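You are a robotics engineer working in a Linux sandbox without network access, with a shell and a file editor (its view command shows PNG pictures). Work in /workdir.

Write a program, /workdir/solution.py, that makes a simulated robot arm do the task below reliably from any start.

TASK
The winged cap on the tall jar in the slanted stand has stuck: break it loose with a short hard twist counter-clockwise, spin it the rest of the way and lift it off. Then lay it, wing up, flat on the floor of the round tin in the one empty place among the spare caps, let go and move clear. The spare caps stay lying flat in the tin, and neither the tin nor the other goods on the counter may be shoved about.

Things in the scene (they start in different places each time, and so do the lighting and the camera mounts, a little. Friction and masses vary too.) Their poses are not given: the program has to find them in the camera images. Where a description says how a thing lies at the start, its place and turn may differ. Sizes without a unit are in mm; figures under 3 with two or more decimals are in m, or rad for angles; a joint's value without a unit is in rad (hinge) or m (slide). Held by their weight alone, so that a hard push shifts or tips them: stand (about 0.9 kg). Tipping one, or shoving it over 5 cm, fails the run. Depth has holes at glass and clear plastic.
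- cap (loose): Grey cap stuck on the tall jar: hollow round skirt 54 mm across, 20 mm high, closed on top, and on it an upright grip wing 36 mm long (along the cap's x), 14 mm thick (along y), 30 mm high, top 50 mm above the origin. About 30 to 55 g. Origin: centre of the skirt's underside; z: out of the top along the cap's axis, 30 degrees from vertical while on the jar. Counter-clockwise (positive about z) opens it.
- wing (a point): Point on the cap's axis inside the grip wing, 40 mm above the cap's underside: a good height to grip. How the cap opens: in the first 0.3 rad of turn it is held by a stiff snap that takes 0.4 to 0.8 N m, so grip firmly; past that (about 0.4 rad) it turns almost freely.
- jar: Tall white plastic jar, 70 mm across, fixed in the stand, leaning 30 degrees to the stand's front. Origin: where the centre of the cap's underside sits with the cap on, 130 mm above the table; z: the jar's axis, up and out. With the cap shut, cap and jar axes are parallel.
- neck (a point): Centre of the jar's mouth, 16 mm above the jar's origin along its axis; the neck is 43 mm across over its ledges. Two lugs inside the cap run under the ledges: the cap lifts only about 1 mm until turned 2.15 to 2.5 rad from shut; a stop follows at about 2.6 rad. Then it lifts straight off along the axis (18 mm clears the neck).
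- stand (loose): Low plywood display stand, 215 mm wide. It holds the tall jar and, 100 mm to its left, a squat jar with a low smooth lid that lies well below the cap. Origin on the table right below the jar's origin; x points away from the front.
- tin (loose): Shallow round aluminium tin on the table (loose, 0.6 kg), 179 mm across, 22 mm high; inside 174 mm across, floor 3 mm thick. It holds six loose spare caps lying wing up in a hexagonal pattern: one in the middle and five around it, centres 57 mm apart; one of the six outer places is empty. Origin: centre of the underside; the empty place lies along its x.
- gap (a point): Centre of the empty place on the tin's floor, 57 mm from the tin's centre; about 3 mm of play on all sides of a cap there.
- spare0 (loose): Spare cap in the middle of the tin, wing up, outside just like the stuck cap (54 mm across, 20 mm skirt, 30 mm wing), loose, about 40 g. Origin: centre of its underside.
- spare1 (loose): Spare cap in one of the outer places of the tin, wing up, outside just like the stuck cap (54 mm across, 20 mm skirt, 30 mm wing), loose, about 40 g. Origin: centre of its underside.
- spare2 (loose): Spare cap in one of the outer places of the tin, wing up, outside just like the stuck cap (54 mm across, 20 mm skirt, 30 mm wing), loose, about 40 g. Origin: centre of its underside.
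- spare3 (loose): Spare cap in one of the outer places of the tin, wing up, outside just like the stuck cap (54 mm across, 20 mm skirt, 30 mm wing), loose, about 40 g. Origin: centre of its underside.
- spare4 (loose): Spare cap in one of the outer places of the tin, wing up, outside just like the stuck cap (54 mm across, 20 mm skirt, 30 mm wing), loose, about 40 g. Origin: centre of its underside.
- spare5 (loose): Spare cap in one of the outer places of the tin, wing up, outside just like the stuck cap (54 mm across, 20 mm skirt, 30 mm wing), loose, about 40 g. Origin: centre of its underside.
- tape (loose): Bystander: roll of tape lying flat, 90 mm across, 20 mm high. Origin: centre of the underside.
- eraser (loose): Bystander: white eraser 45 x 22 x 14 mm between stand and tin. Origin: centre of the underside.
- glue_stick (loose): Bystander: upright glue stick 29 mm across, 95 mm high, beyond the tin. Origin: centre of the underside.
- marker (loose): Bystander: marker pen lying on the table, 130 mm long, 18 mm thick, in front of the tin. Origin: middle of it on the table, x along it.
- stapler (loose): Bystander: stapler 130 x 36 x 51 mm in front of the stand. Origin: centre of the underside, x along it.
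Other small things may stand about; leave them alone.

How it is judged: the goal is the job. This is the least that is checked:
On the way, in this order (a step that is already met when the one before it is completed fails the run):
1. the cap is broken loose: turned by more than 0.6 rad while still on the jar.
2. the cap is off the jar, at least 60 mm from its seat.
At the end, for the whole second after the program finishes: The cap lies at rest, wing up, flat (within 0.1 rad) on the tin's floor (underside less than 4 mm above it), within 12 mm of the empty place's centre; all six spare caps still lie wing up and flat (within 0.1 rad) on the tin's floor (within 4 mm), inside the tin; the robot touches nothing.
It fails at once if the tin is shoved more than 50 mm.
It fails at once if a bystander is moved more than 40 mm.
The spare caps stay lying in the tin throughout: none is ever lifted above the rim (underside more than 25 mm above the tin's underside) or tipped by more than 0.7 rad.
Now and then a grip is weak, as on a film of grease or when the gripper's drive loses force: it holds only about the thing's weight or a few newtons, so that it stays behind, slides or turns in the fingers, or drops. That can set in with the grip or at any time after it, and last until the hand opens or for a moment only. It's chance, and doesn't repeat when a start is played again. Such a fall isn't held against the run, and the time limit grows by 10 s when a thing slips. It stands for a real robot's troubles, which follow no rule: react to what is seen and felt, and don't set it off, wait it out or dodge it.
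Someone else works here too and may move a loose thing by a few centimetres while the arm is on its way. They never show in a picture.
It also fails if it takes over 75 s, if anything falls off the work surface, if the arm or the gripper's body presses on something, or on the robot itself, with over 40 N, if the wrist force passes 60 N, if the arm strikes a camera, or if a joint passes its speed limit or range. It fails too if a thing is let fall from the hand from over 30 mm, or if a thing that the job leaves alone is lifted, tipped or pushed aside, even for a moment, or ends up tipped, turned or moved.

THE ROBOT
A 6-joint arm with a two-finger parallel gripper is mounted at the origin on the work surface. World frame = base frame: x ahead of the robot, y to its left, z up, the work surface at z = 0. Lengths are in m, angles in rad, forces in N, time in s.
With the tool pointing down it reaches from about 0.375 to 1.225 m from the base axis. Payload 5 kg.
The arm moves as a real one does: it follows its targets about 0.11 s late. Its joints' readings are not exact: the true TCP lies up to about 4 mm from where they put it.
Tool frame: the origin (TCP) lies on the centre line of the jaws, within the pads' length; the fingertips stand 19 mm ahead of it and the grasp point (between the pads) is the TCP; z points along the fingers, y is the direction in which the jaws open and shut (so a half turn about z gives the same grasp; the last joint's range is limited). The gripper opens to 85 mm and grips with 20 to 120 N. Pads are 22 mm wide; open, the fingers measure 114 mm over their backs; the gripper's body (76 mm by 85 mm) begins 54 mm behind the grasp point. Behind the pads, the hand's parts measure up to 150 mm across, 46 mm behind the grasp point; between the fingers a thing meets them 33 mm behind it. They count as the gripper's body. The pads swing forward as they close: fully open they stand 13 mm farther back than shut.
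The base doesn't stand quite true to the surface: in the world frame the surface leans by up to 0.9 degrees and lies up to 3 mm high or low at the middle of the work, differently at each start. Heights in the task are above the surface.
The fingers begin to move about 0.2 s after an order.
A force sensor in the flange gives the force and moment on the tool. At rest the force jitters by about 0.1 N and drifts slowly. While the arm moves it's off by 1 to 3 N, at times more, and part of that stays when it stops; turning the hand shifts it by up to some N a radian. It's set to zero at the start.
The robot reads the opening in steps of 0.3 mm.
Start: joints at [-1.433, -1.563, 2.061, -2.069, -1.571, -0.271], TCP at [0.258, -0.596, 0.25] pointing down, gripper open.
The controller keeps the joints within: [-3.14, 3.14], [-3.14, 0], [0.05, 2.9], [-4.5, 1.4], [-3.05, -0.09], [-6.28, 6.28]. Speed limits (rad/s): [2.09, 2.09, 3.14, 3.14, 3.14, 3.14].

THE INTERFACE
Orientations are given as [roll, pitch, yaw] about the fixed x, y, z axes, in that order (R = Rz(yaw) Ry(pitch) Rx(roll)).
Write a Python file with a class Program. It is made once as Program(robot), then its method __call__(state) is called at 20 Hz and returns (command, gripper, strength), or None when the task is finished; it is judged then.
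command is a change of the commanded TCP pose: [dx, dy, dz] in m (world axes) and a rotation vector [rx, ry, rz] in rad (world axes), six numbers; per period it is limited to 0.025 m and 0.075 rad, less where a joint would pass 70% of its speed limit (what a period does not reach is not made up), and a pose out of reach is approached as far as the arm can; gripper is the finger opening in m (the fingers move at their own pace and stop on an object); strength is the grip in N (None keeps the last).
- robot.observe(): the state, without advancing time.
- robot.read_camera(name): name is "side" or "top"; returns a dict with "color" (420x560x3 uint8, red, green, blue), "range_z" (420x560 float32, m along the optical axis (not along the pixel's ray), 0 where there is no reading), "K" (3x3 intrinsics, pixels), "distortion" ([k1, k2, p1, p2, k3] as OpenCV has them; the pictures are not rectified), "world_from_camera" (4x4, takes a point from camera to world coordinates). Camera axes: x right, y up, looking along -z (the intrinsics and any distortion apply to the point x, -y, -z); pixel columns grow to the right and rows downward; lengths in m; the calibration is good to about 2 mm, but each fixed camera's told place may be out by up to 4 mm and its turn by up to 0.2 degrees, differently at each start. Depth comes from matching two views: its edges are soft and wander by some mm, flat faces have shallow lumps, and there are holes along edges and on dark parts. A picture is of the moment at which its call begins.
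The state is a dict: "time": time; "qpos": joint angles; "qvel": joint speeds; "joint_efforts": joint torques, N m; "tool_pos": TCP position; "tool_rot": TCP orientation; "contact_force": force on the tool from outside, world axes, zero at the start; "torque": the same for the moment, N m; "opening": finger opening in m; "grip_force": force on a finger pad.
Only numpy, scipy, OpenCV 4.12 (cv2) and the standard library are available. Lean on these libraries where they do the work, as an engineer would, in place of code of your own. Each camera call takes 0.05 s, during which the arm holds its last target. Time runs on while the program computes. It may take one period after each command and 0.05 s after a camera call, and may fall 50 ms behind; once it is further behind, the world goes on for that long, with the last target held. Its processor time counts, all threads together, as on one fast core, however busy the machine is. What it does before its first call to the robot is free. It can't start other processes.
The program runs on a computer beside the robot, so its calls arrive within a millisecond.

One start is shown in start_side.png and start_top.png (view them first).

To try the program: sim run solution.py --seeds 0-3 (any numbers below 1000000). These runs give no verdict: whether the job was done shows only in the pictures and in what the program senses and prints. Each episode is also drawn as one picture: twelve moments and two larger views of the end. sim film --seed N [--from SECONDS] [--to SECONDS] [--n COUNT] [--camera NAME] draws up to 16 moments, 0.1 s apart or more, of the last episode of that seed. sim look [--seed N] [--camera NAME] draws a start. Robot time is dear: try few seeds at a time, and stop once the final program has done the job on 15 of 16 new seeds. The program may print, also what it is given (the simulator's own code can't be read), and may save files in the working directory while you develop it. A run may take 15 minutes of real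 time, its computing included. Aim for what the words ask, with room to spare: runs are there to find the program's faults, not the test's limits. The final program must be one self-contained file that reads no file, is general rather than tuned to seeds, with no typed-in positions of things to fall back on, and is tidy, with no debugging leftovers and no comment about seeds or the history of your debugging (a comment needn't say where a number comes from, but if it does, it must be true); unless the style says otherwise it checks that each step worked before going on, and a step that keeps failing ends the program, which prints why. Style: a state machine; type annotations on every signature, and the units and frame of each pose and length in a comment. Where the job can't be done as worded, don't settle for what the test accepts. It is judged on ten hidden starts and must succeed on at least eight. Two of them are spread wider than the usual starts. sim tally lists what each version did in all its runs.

View /workdir/start_side.png

View /workdir/start_top.png

```bash
cd /workdir; ls -la; sim --help; sim run --help; sim look --help; sim film --help; nproc; python3 -c "import numpy,scipy,cv2;print(numpy.__version__,scipy.__version__,cv2.__version__)"; python3 -c "import matplotlib"
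```

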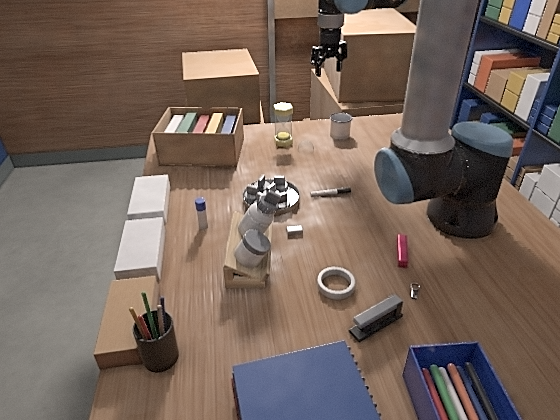

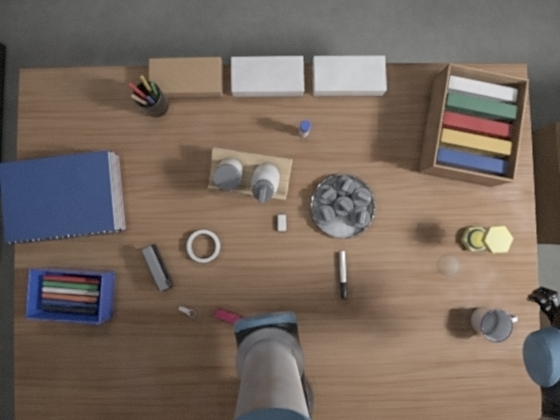

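```text
total 664
drwxr-xr-x  3 agent agent   4096 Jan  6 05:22 .
drwxr-xr-x 23 root  root    4096 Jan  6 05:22 ..
drwxr-xr-x  2 agent agent   4096 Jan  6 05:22 pics
-rw-r--r--  1 agent agent 370073 Jan  1  1970 start_side.png
-rw-r--r--  1 agent agent 294409 Jan  1  1970 start_top.png
usage: sim [-h] {run,look,film,tally} ...

positional arguments:
  {run,look,film,tally}

options:
  -h, --help            show this help message and exit
usage: sim run [-h] [--seeds SEEDS] [--film] program

positional arguments:
  program

options:
  -h, --help     show this help message and exit
  --seeds SEEDS
  --film
usage: sim look [-h] [--seed SEED] [--camera CAMERA]

options:
  -h, --help       show this help message and exit
  --seed SEED
  --camera CAMERA
usage: sim film [-h] [--seed SEED] [--from START] [--to STOP] [--n N]
                [--camera CAMERA]

options:
  -h, --help       show this help message and exit
  --seed SEED
  --from START
  --to STOP
  --n N
  --camera CAMERA
4
2.3.5 1.16.1 4.12.0
Traceback (most recent call last):
  File "<string>", line 1, in <module>
    import matplotlib
ModuleNotFoundError: No module named 'matplotlib'
```

```bash
cd /workdir; mkdir -p dev data; cat > dev/cap.py <<'E'
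import numpy as np, pickle, time, os
class Program:
    def __init__(s, robot): s.r=robot
    def __call__(s, st):
        d={'st':st,'side':[s.r.read_camera('side') for _ in range(4)],'top':[s.r.read_camera('top') for _ in range(4)]}
        n=len(os.listdir('/workdir/data'))
        pickle.dump(d,open(f'/workdir/data/s_{int(abs(d["top"][0]["world_from_camera"][0,3])*1e7)}.pkl','wb'))
        print(int(abs(d["top"][0]["world_from_camera"][0,3])*1e7),st)
        for c in('side','top'):
            print({k:v for k,v in d[c][0].items() if k not in('color','range_z')})
        return None
E
time sim run dev/cap.py --seeds 0-5; ls data pics
```

```text
seed 0: ran (1.7 s)
  peaks (forces smoothed over 0.04 s; joint_speed as a share of its limit): {'wrist_N': 0.04, 'joint_speed': 0.0}
  printed:
    4517796 {'time': 0.0, 'qpos': array([-1.43300548, -1.56330284,  2.06121052, -2.06879814, -1.57080053,
           -0.27101439]), 'qvel': array([ 2.19400381e-04, -2.19653554e-04, -9.11549760e-04,  1.25247111e-05,
           -1.43784220e-03, -2.35463060e-04]), 'joint_efforts': array([-2.97219477e-01, -4.15455537e+01, -4.16391617e+01, -4.14956321e+00,
           -9.04613732e-03,  2.21160065e-03]), 'tool_pos': array([ 0.25837393, -0.59645456,  0.25034116]), 'tool_rot': array([ 3.14156340e+00, -8.95646303e-05, -1.16199109e+00]), 'contact_force': array([0., 0., 0.]), 'torque': array([-3.11766288e-05, -4.38665128e-04,  2.65353098e-04]), 'grip_force': 0.0, 'opening': 0.085408}
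    {'K': array([[427.46962161,   0.        , 279.4956158 ],
           [  0.        , 427.46962161, 202.89839378],
           [  0.        ,   0.        ,   1.        ]]), 'distortion': array([0.04041051, 0.        , 0.        , 0.        , 0.        ]), 'world_from_camera': array([[-0.99217538, -0.0748555 ,  0.0999233 ,  0.65110836],
           [ 0.12481249, -0.57454969,  0.80889709,  0.9169753 ],
           [-0.0031395 ,  0.81503945,  0.57939696,  0.79093589],
           [ 0.        ,  0.        ,  0.        ,  1.        ]])}
    {'K': array([[454.70141446,   0.        , 278.67012704],
           [  0.        , 454.70141446, 206.68750672],
           [  0.        ,   0.        ,   1.        ]]), 'distortion': array([-0.05933376,  0.        ,  0.        ,  0.        ,  0.        ]), 'world_from_camera': array([[ 0.01253304,  0.99752819, -0.06914075,  0.45177961],
           [-0.9998801 ,  0.01187361, -0.00994035, -0.0280925 ],
           [-0.00909483,  0.06925704,  0.99755739,  1.27226893],
           [ 0.        ,  0.        ,  0.        ,  1.        ]])}
seed 1: ran (1.7 s)
  peaks (forces smoothed over 0.04 s; joint_speed as a share of its limit): {'wrist_N': 0.03, 'joint_speed': 0.0}
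  printed:
    4688472 {'time': 0.0, 'qpos': array([-1.43299893, -1.56329673,  2.06120112, -2.06880469, -1.57079872,
           -0.27099658]), 'qvel': array([-1.11427282e-04,  1.50808173e-04, -7.24148516e-04,  5.71281865e-05,
            6.41424588e-04,  6.71810382e-04]), 'joint_efforts': array([ 5.13687178e-01, -4.21079317e+01, -4.14673047e+01, -4.13378977e+00,
            2.41307549e-02,  5.08990601e-03]), 'tool_pos': array([ 0.25837932, -0.59646005,  0.25034397]), 'tool_rot': array([ 3.14156251e+00, -9.95457120e-05, -1.16200235e+00]), 'contact_force': array([0., 0., 0.]), 'torque': array([0.00508438, 0.00338939, 0.00191585]), 'grip_force': 0.0, 'opening': 0.085408}
    {'K': array([[427.46962161,   0.        , 279.4956158 ],
           [  0.        , 427.46962161, 202.89839378],
           [  0.        ,   0.        ,   1.        ]]), 'distortion': array([0.04041051, 0.        , 0.        , 0.        , 0.        ]), 'world_from_camera': array([[-0.98721035, -0.08148396,  0.13702589,  0.67694685],
           [ 0.15913056, -0.55570162,  0.81601052,  0.92182572],
           [ 0.00965374,  0.82737904,  0.56156098,  0.77346038],
           [ 0.        ,  0.        ,  0.        ,  1.        ]])}
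    {'K': array([[454.70141446,   0.        , 278.67012704],
           [  0.        , 454.70141446, 206.68750672],
           [  0.        ,   0.        ,   1.        ]]), 'distortion': array([-0.05933376,  0.        ,  0.        ,  0.        ,  0.        ]), 'world_from_camera': array([[ 0.01457285,  0.9981193 , -0.05954412,  0.46884724],
           [-0.99952895,  0.01615027,  0.02609678,  0.00348017],
           [ 0.02700935,  0.05913577,  0.99788449,  1.25388908],
           [ 0.        ,  0.        ,  0.        ,  1.        ]])}
seed 2: ran (1.7 s)
  peaks (forces smoothed over 0.04 s; joint_speed as a share of its limit): {'wrist_N': 0.03, 'joint_speed': 0.0}
  printed:
    4460323 {'time': 0.0, 'qpos': array([-1.43298973, -1.5632965 ,  2.06120548, -2.06879869, -1.57080595,
           -0.27099128]), 'qvel': array([-2.81299547e-04, -4.04256349e-04,  6.36501769e-05,  7.94420763e-04,
            5.45369240e-05, -3.94790057e-04]), 'joint_efforts': array([-4.86377700e-01, -4.14347802e+01, -4.16752434e+01, -4.15359572e+00,
           -1.50525061e-02, -3.75048774e-03]), 'tool_pos': array([ 0.25838232, -0.59645399,  0.25034039]), 'tool_rot': array([ 3.14155838e+00, -8.73964932e-05, -1.16199844e+00]), 'contact_force': array([0., 0., 0.]), 'torque': array([-7.80509750e-05,  7.38649081e-04,  5.57010436e-04]), 'grip_force': 0.0, 'opening': 0.085408}
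    {'K': array([[427.46962161,   0.        , 279.4956158 ],
           [  0.        , 427.46962161, 202.89839378],
           [  0.        ,   0.        ,   1.        ]]), 'distortion': array([0.04041051, 0.        , 0.        , 0.        , 0.        ]), 'world_from_camera': array([[-0.99271419, -0.05731087,  0.10599053,  0.64968779],
           [ 0.11965877, -0.57222501,  0.8113201 ,  0.92266062],
           [ 0.01415298,  0.81809168,  0.57491364,  0.79334405],
           [ 0.        ,  0.        ,  0.        ,  1.        ]])}
    {'K': array([[454.70141446,   0.        , 278.67012704],
           [  0.        , 454.70141446, 206.68750672],
           [  0.        ,   0.        ,   1.        ]]), 'distortion': array([-0.05933376,  0.        ,  0.        ,  0.        ,  0.        ]), 'world_from_camera': array([[ 2.76043533e-03,  9.97784728e-01, -6.64681617e-02,
             4.46032303e-01],
           [-9.99170418e-01,  5.13861554e-05, -4.07243548e-02,
            -3.82790354e-02],
           [-4.06307237e-02,  6.65254379e-02,  9.96957126e-01,
             1.25112133e+00],
           [ 0.00000000e+00,  0.00000000e+00,  0.00000000e+00,
             1.00000000e+00]])}
seed 3: ran (1.7 s)
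  peaks (forces smoothed over 0.04 s; joint_speed as a share of its limit): {'wrist_N': 0.06, 'joint_speed': 0.0}
  printed:
    4593697 {'time': 0.0, 'qpos': array([-1.4329962 , -1.56329769,  2.06119875, -2.06879933, -1.57078958,
           -0.27100034]), 'qvel': array([-4.47837612e-04,  2.83999679e-04,  2.13984558e-05,  7.12890446e-04,
           -4.26591344e-04, -3.80002591e-04]), 'joint_efforts': array([-7.07880374e-01, -4.20102723e+01, -4.15036795e+01, -4.13140848e+00,
           -3.60743306e-02, -6.38109467e-04]), 'tool_pos': array([ 0.25838337, -0.59645877,  0.2503454 ]), 'tool_rot': array([ 3.14157186e+00, -1.00031767e-04, -1.16199586e+00]), 'contact_force': array([0., 0., 0.]), 'torque': array([-0.00400265,  0.00062692,  0.00305132]), 'grip_force': 0.0, 'opening': 0.085408}
    {'K': array([[427.46962161,   0.        , 279.4956158 ],
           [  0.        , 427.46962161, 202.89839378],
           [  0.        ,   0.        ,   1.        ]]), 'distortion': array([0.04041051, 0.        , 0.        , 0.        , 0.        ]), 'world_from_camera': array([[-0.98893281, -0.08998604,  0.11795938,  0.65683767],
           [ 0.14830325, -0.57679611,  0.80331338,  0.92879482],
           [-0.00424848,  0.81191672,  0.58375782,  0.77602213],
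           [ 0.        ,  0.        ,  0.        ,  1.        ]])}
    {'K': array([[454.70141446,   0.        , 278.67012704],
           [  0.        , 454.70141446, 206.68750672],
           [  0.        ,   0.        ,   1.        ]]), 'distortion': array([-0.05933376,  0.        ,  0.        ,  0.        ,  0.        ]), 'world_from_camera': array([[ 0.01500038,  0.99892314, -0.04390397,  0.45936976],
           [-0.99982885,  0.01450952, -0.01147788, -0.03443474],
           [-0.01082849,  0.04406863,  0.99896982,  1.28209534],
           [ 0.        ,  0.        ,  0.        ,  1.        ]])}
seed 4: ran (1.7 s)
  peaks (forces smoothed over 0.04 s; joint_speed as a share of its limit): {'wrist_N': 0.04, 'joint_speed': 0.0}
  printed:
    4808391 {'time': 0.0, 'qpos': array([-1.4329973 , -1.56329644,  2.06120355, -2.06879408, -1.57079718,
           -0.27100082]), 'qvel': array([ 1.42498286e-04,  5.13496138e-05, -4.32758915e-04, -5.14604221e-05,
           -1.44123960e-03,  3.10564252e-04]), 'joint_efforts': array([ 4.48293998e-01, -4.22891112e+01, -4.14221432e+01, -4.12809754e+00,
            6.90875094e-03, -3.11222891e-03]), 'tool_pos': array([ 0.25838013, -0.59645543,  0.250341  ]), 'tool_rot': array([ 3.14156757e+00, -8.71056143e-05, -1.16199648e+00]), 'contact_force': array([0., 0., 0.]), 'torque': array([ 0.00071004, -0.00132801,  0.00621443]), 'grip_force': 0.0, 'opening': 0.085408}
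    {'K': array([[427.46962161,   0.        , 279.4956158 ],
           [  0.        , 427.46962161, 202.89839378],
           [  0.        ,   0.        ,   1.        ]]), 'distortion': array([0.04041051, 0.        , 0.        , 0.        , 0.        ]), 'world_from_camera': array([[-0.9940118 , -0.06538156,  0.08755456,  0.65077692],
           [ 0.10921317, -0.56795279,  0.81578313,  0.93540927],
           [-0.00361031,  0.82046017,  0.5716923 ,  0.77362716],
           [ 0.        ,  0.        ,  0.        ,  1.        ]])}
    {'K': array([[454.70141446,   0.        , 278.67012704],
           [  0.        , 454.70141446, 206.68750672],
           [  0.        ,   0.        ,   1.        ]]), 'distortion': array([-0.05933376,  0.        ,  0.        ,  0.        ,  0.        ]), 'world_from_camera': array([[-2.60014786e-02,  9.97915423e-01, -5.90654834e-02,
             4.80839181e-01],
           [-9.99661442e-01, -2.58991889e-02,  2.49681454e-03,
            -2.30477291e-02],
           [ 9.61861625e-04,  5.91104072e-02,  9.98250988e-01,
             1.28132913e+00],
           [ 0.00000000e+00,  0.00000000e+00,  0.00000000e+00,
             1.00000000e+00]])}
seed 5: ran (1.7 s)
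  peaks (forces smoothed over 0.04 s; joint_speed as a share of its limit): {'wrist_N': 0.03, 'joint_speed': 0.0}
  printed:
    4564411 {'time': 0.0, 'qpos': array([-1.43299579, -1.56330355,  2.06120174, -2.0688096 , -1.57079607,
           -0.27100912]), 'qvel': array([-3.51707804e-05,  8.67493441e-04,  9.86022104e-05, -9.22614523e-04,
            8.21966357e-04, -1.50127084e-04]), 'joint_efforts': array([-4.74585671e-01, -4.12340631e+01, -4.17454430e+01, -4.15482968e+00,
           -1.61600748e-02,  2.51419404e-03]), 'tool_pos': array([ 0.25838198, -0.59645965,  0.25034844]), 'tool_rot': array([ 3.14156209e+00, -1.10947014e-04, -1.16198666e+00]), 'contact_force': array([0., 0., 0.]), 'torque': array([-0.00598071, -0.00210348, -0.00051024]), 'grip_force': 0.0, 'opening': 0.085408}
    {'K': array([[427.46962161,   0.        , 279.4956158 ],
           [  0.        , 427.46962161, 202.89839378],
           [  0.        ,   0.        ,   1.        ]]), 'distortion': array([0.04041051, 0.        , 0.        , 0.        , 0.        ]), 'world_from_camera': array([[-0.9867773 , -0.10468621,  0.12373903,  0.65859657],
           [ 0.16163168, -0.57870866,  0.79935692,  0.91064637],
           [-0.01207279,  0.80878741,  0.58797718,  0.80431589],
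           [ 0.        ,  0.        ,  0.        ,  1.        ]])}
    {'K': array([[454.70141446,   0.        , 278.67012704],
           [  0.        , 454.70141446, 206.68750672],
           [  0.        ,   0.        ,   1.        ]]), 'distortion': array([-0.05933376,  0.        ,  0.        ,  0.        ,  0.        ]), 'world_from_camera': array([[-0.00556568,  0.99826103, -0.0586851 ,  0.4564411 ],
           [-0.99996052, -0.00596251, -0.00658913, -0.03439822],
           [-0.00692758,  0.05864611,  0.9982548 ,  1.28385454],
           [ 0.        ,  0.        ,  0.        ,  1.        ]])}
6 run
data:
s_4460323.pkl
s_4517796.pkl
s_4564411.pkl
s_4593697.pkl
s_4688472.pkl
s_4808391.pkl

pics:

real	0m13.500s
user	0m0.036s
sys	0m0.000s
```

```bash
cd /workdir; cd data; i=0; for n in 4517796 4688472 4460323 4593697 4808391 4564411; do mv s_$n.pkl s$i.pkl; i=$((i+1)); done; cd ..
cat > dev/v.py <<'E'
import numpy as np, pickle, cv2
def cloud(f):
    h,w=f['range_z'].shape
    u,v=np.meshgrid(np.arange(w),np.arange(h))
    n=cv2.undistortPoints(np.stack([u,v],-1).reshape(-1,1,2).astype(np.float64),f['K'],f['distortion']).reshape(h,w,2)
    z=f['range_z']
    p=np.stack([n[...,0]*z,-n[...,1]*z,-z],-1)
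    T=f['world_from_camera']
    return p@T[:3,:3].T+T[:3,3]
if __name__=='__main__':
  d=pickle.load(open('data/s0.pkl','rb'))
  rows=[]
  for c,(x0,y0,w,h) in (('top',(200,135,190,120)),('side',(170,170,190,120))):
    f=d[c][0];P=cloud(f)
    print(c,np.nanstd([np.where(g['range_z']>0,g['range_z'],np.nan) for g in d[c]],0)[y0:y0+h,x0:x0+w][::20,::30], np.std([g['color'] for g in d[c]],0).mean())
    z=np.clip((P[...,2]+.01)/.2*255,0,255).astype(np.uint8);z=cv2.applyColorMap(z,cv2.COLORMAP_TURBO);z[f['range_z']==0]=0
    rows.append(np.hstack([cv2.resize(i[y0:y0+h,x0:x0+w],None,fx=5,fy=5,interpolation=k) for i,k in((f['color'][...,::-1],cv2.INTER_CUBIC),(z,0))]))
  cv2.imwrite('pics/a.png',np.vstack(rows))
  ims=[]
  for i in range(6):
    d=pickle.load(open(f'data/s{i}.pkl','rb'))
    ims.append(np.hstack([d['top'][0]['color'],d['side'][0]['color']])[...,::-1])
  cv2.imwrite('pics/b.png',np.hstack([np.vstack(ims[:3]),np.vstack(ims[3:])]))
E
python3 dev/v.py
```

View /workdir/pics/a.png

View /workdir/pics/b.png

```text
top [[0.00154276 0.00212356 0.00252717 0.00340876 0.00482087 0.00182728
  0.00107957]
 [0.00430687 0.0018532  0.00302341 0.00169022 0.00342086 0.00339038
  0.00255556]
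 [0.00098281 0.00251159 0.00185476 0.00506473 0.0025012  0.00250179
  0.00166439]
 [0.00096342 0.00252428 0.00427354 0.00217399 0.00136123 0.00157534
  0.00177264]
 [0.00301893 0.00258935 0.00274038 0.00279814 0.00309719 0.0007687
  0.00107864]
 [0.0014561  0.00123713 0.00261935 0.00289407 0.00177937 0.00246384
  0.00076923]] 1.2444394252971387
side [[0.00153222 0.00455055 0.00350665 0.00187998 0.00391102 0.00423331
  0.00259026]
 [0.00181795 0.00283149 0.00190055 0.00327989 0.00839414 0.00126819
  0.00155701]
 [0.0071301  0.00338935 0.00271773 0.00518492 0.00237972 0.00285179
  0.0043249 ]
 [0.0061895  0.         0.0021018  0.0038979  0.00141175 0.0031872
  0.00053825]
 [0.00136583 0.0012166  0.00209464 0.00441792 0.00413467 0.00203506
  0.00186982]
 [0.00324406 0.00273548 0.00279739 0.00671979 0.00995851 0.00186909
  0.00637752]] 1.8969957544679859
numpy/lib/_nanfunctions_impl.py:2015: RuntimeWarning: Degrees of freedom <= 0 for slice.
  var = nanvar(a, axis=axis, dtype=dtype, out=out, ddof=ddof,
```

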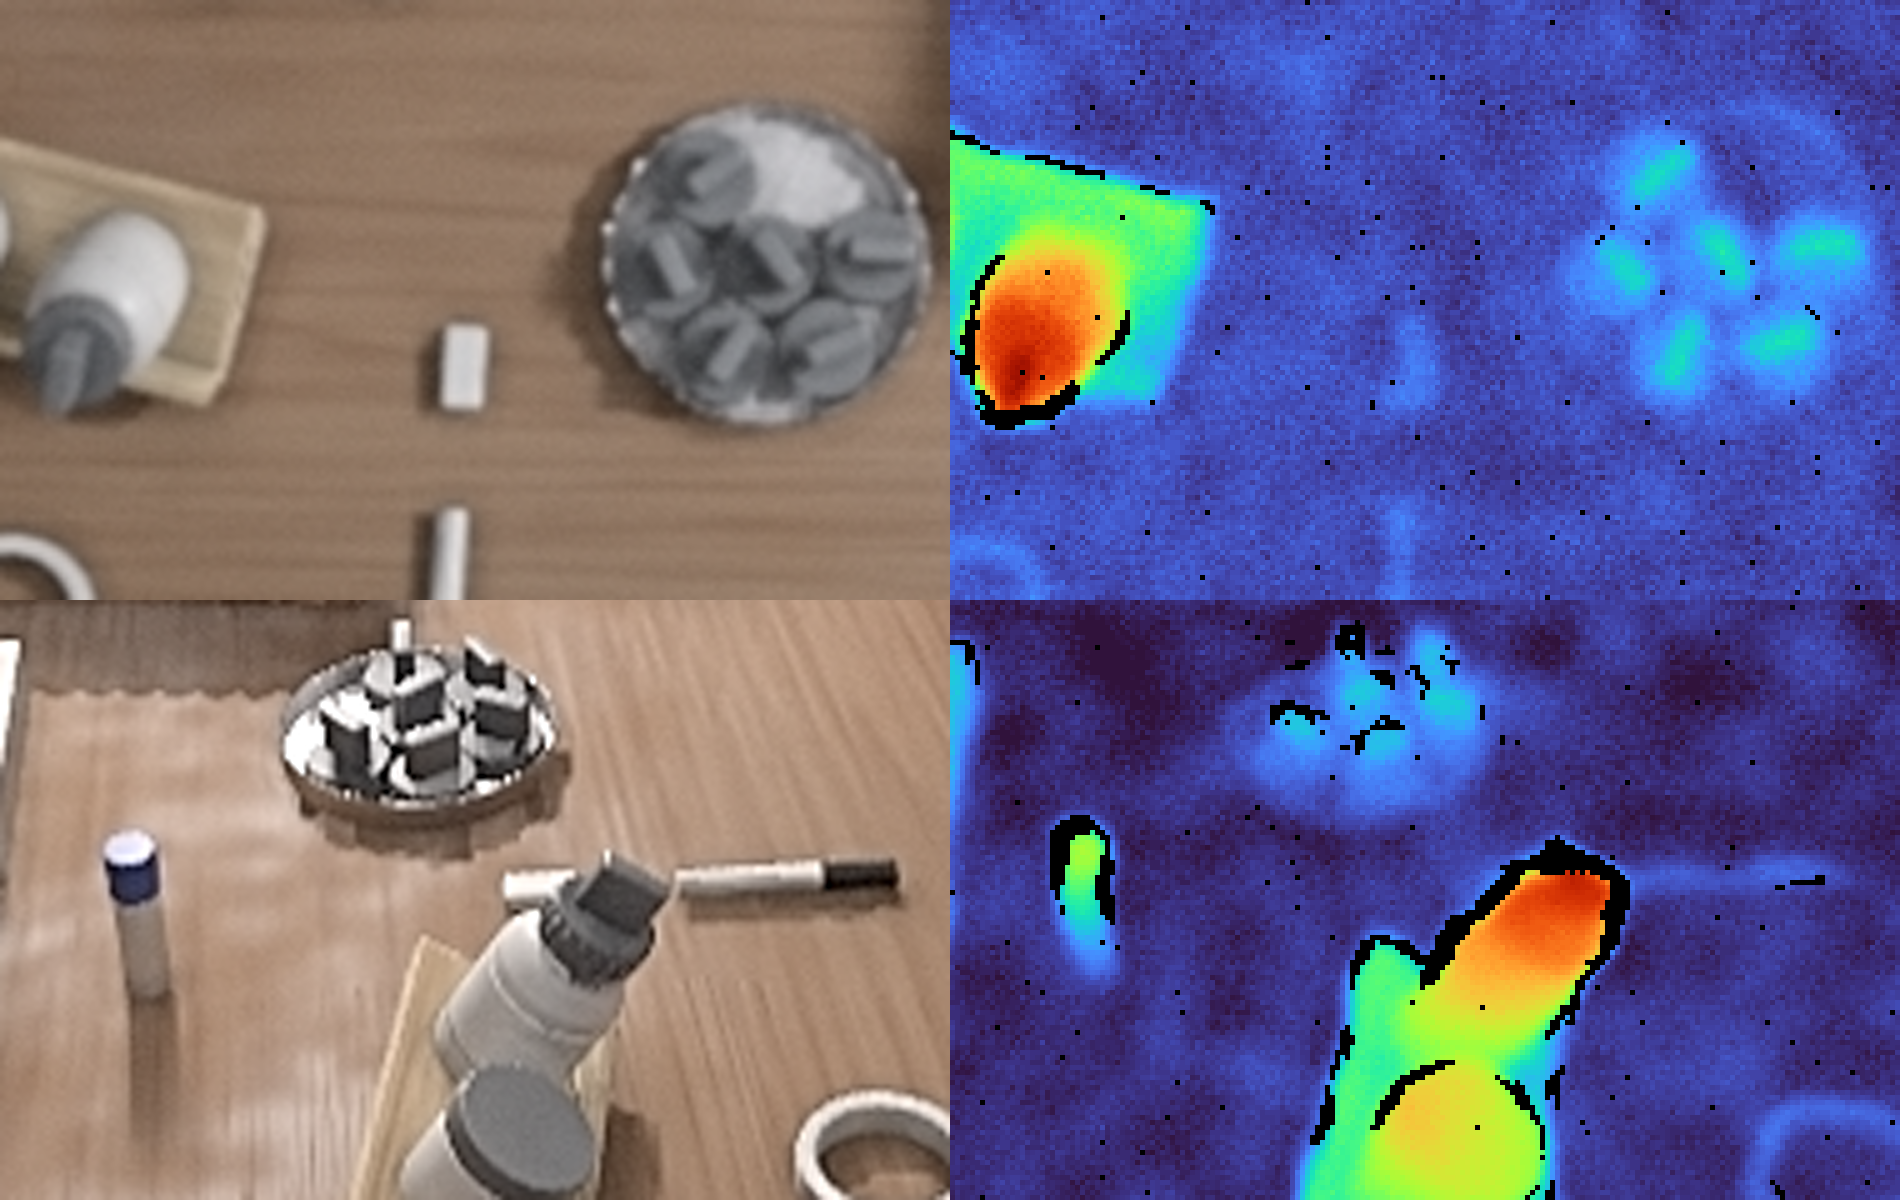

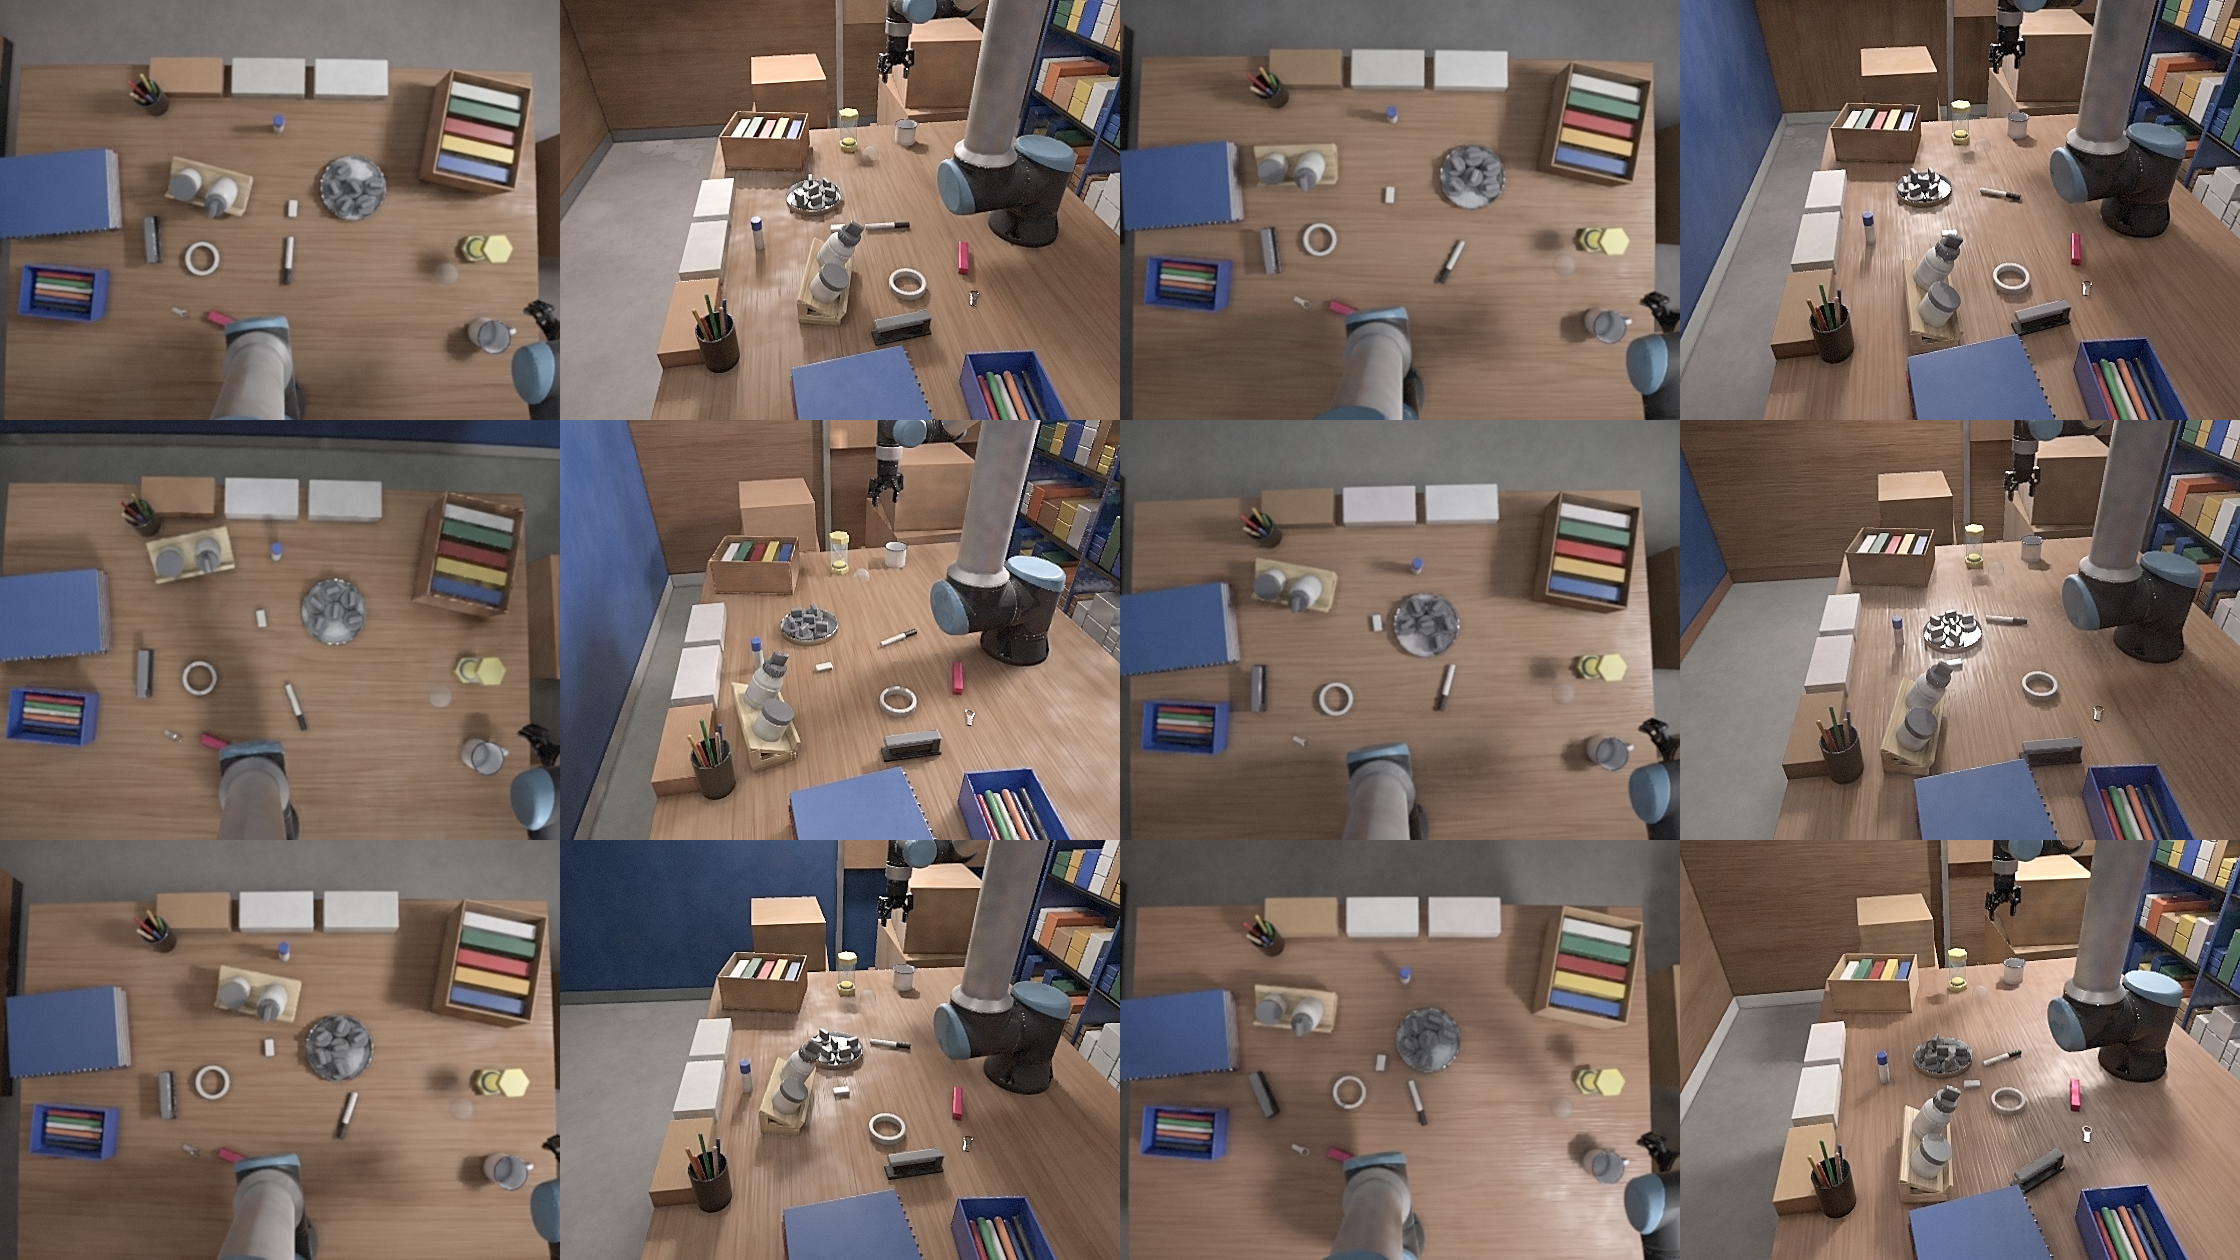

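```bash
cd /workdir; cat > dev/v2.py <<'E'
import numpy as np, pickle, cv2,sys
sys.path.insert(0,'dev')
from v import cloud
def proj(f,p):
    T=f['world_from_camera'];q=(np.atleast_2d(p)-T[:3,3])@T[:3,:3]*[1,-1,-1]
    return cv2.projectPoints(q,np.zeros(3),np.zeros(3),f['K'],f['distortion'])[0].reshape(-1,2)
def avg(fs):
    f=dict(fs[0]);z=np.array([g['range_z'] for g in fs]);n=(z>0).sum(0)
    f['range_z']=np.where(n>=2,z.sum(0)/np.maximum(n,1),0);f['color']=np.mean([g['color'] for g in fs],0).astype(np.uint8);return f
if __name__=='__main__':
  cols=[]
  for i in range(6):
    d=pickle.load(open(f'data/s{i}.pkl','rb'))
    t=avg(d['top']);P=cloud(t)
    m=(t['range_z']>0)&(P[...,0]>.4)&(P[...,0]<.9)&(abs(P[...,1]-.1)<.3)&(P[...,2]>.165)&(P[...,2]<.2)
    c=np.median(P[m],0);print(c)
    col=[]
    for f in (t,avg(d['side'])):
        u,v=proj(f,c-[-.02,0,.03])[0].astype(int);P=cloud(f)
        z=np.clip((P[...,2]-.06)/.14*255,0,255).astype(np.uint8);z=cv2.applyColorMap(z,cv2.COLORMAP_TURBO);z[f['range_z']==0]=0
        for im,k in((f['color'][...,::-1],cv2.INTER_CUBIC),(z,0)): col.append(cv2.resize(im[v-28:v+28,u-28:u+28],None,fx=6,fy=6,interpolation=k))
    cols.append(np.vstack(col))
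  cv2.imwrite('pics/a.png',np.hstack(cols))
E
python3 dev/v2.py
```

View /workdir/pics/a.png

```text
[0.52724495 0.14068281 0.17140481]
[0.68999546 0.14807548 0.16653788]
[0.6048512  0.03611004 0.17093656]
[0.5681229  0.2142319  0.17139996]
[0.61696038 0.22884451 0.16638203]
[0.57917888 0.21761806 0.16907696]
```

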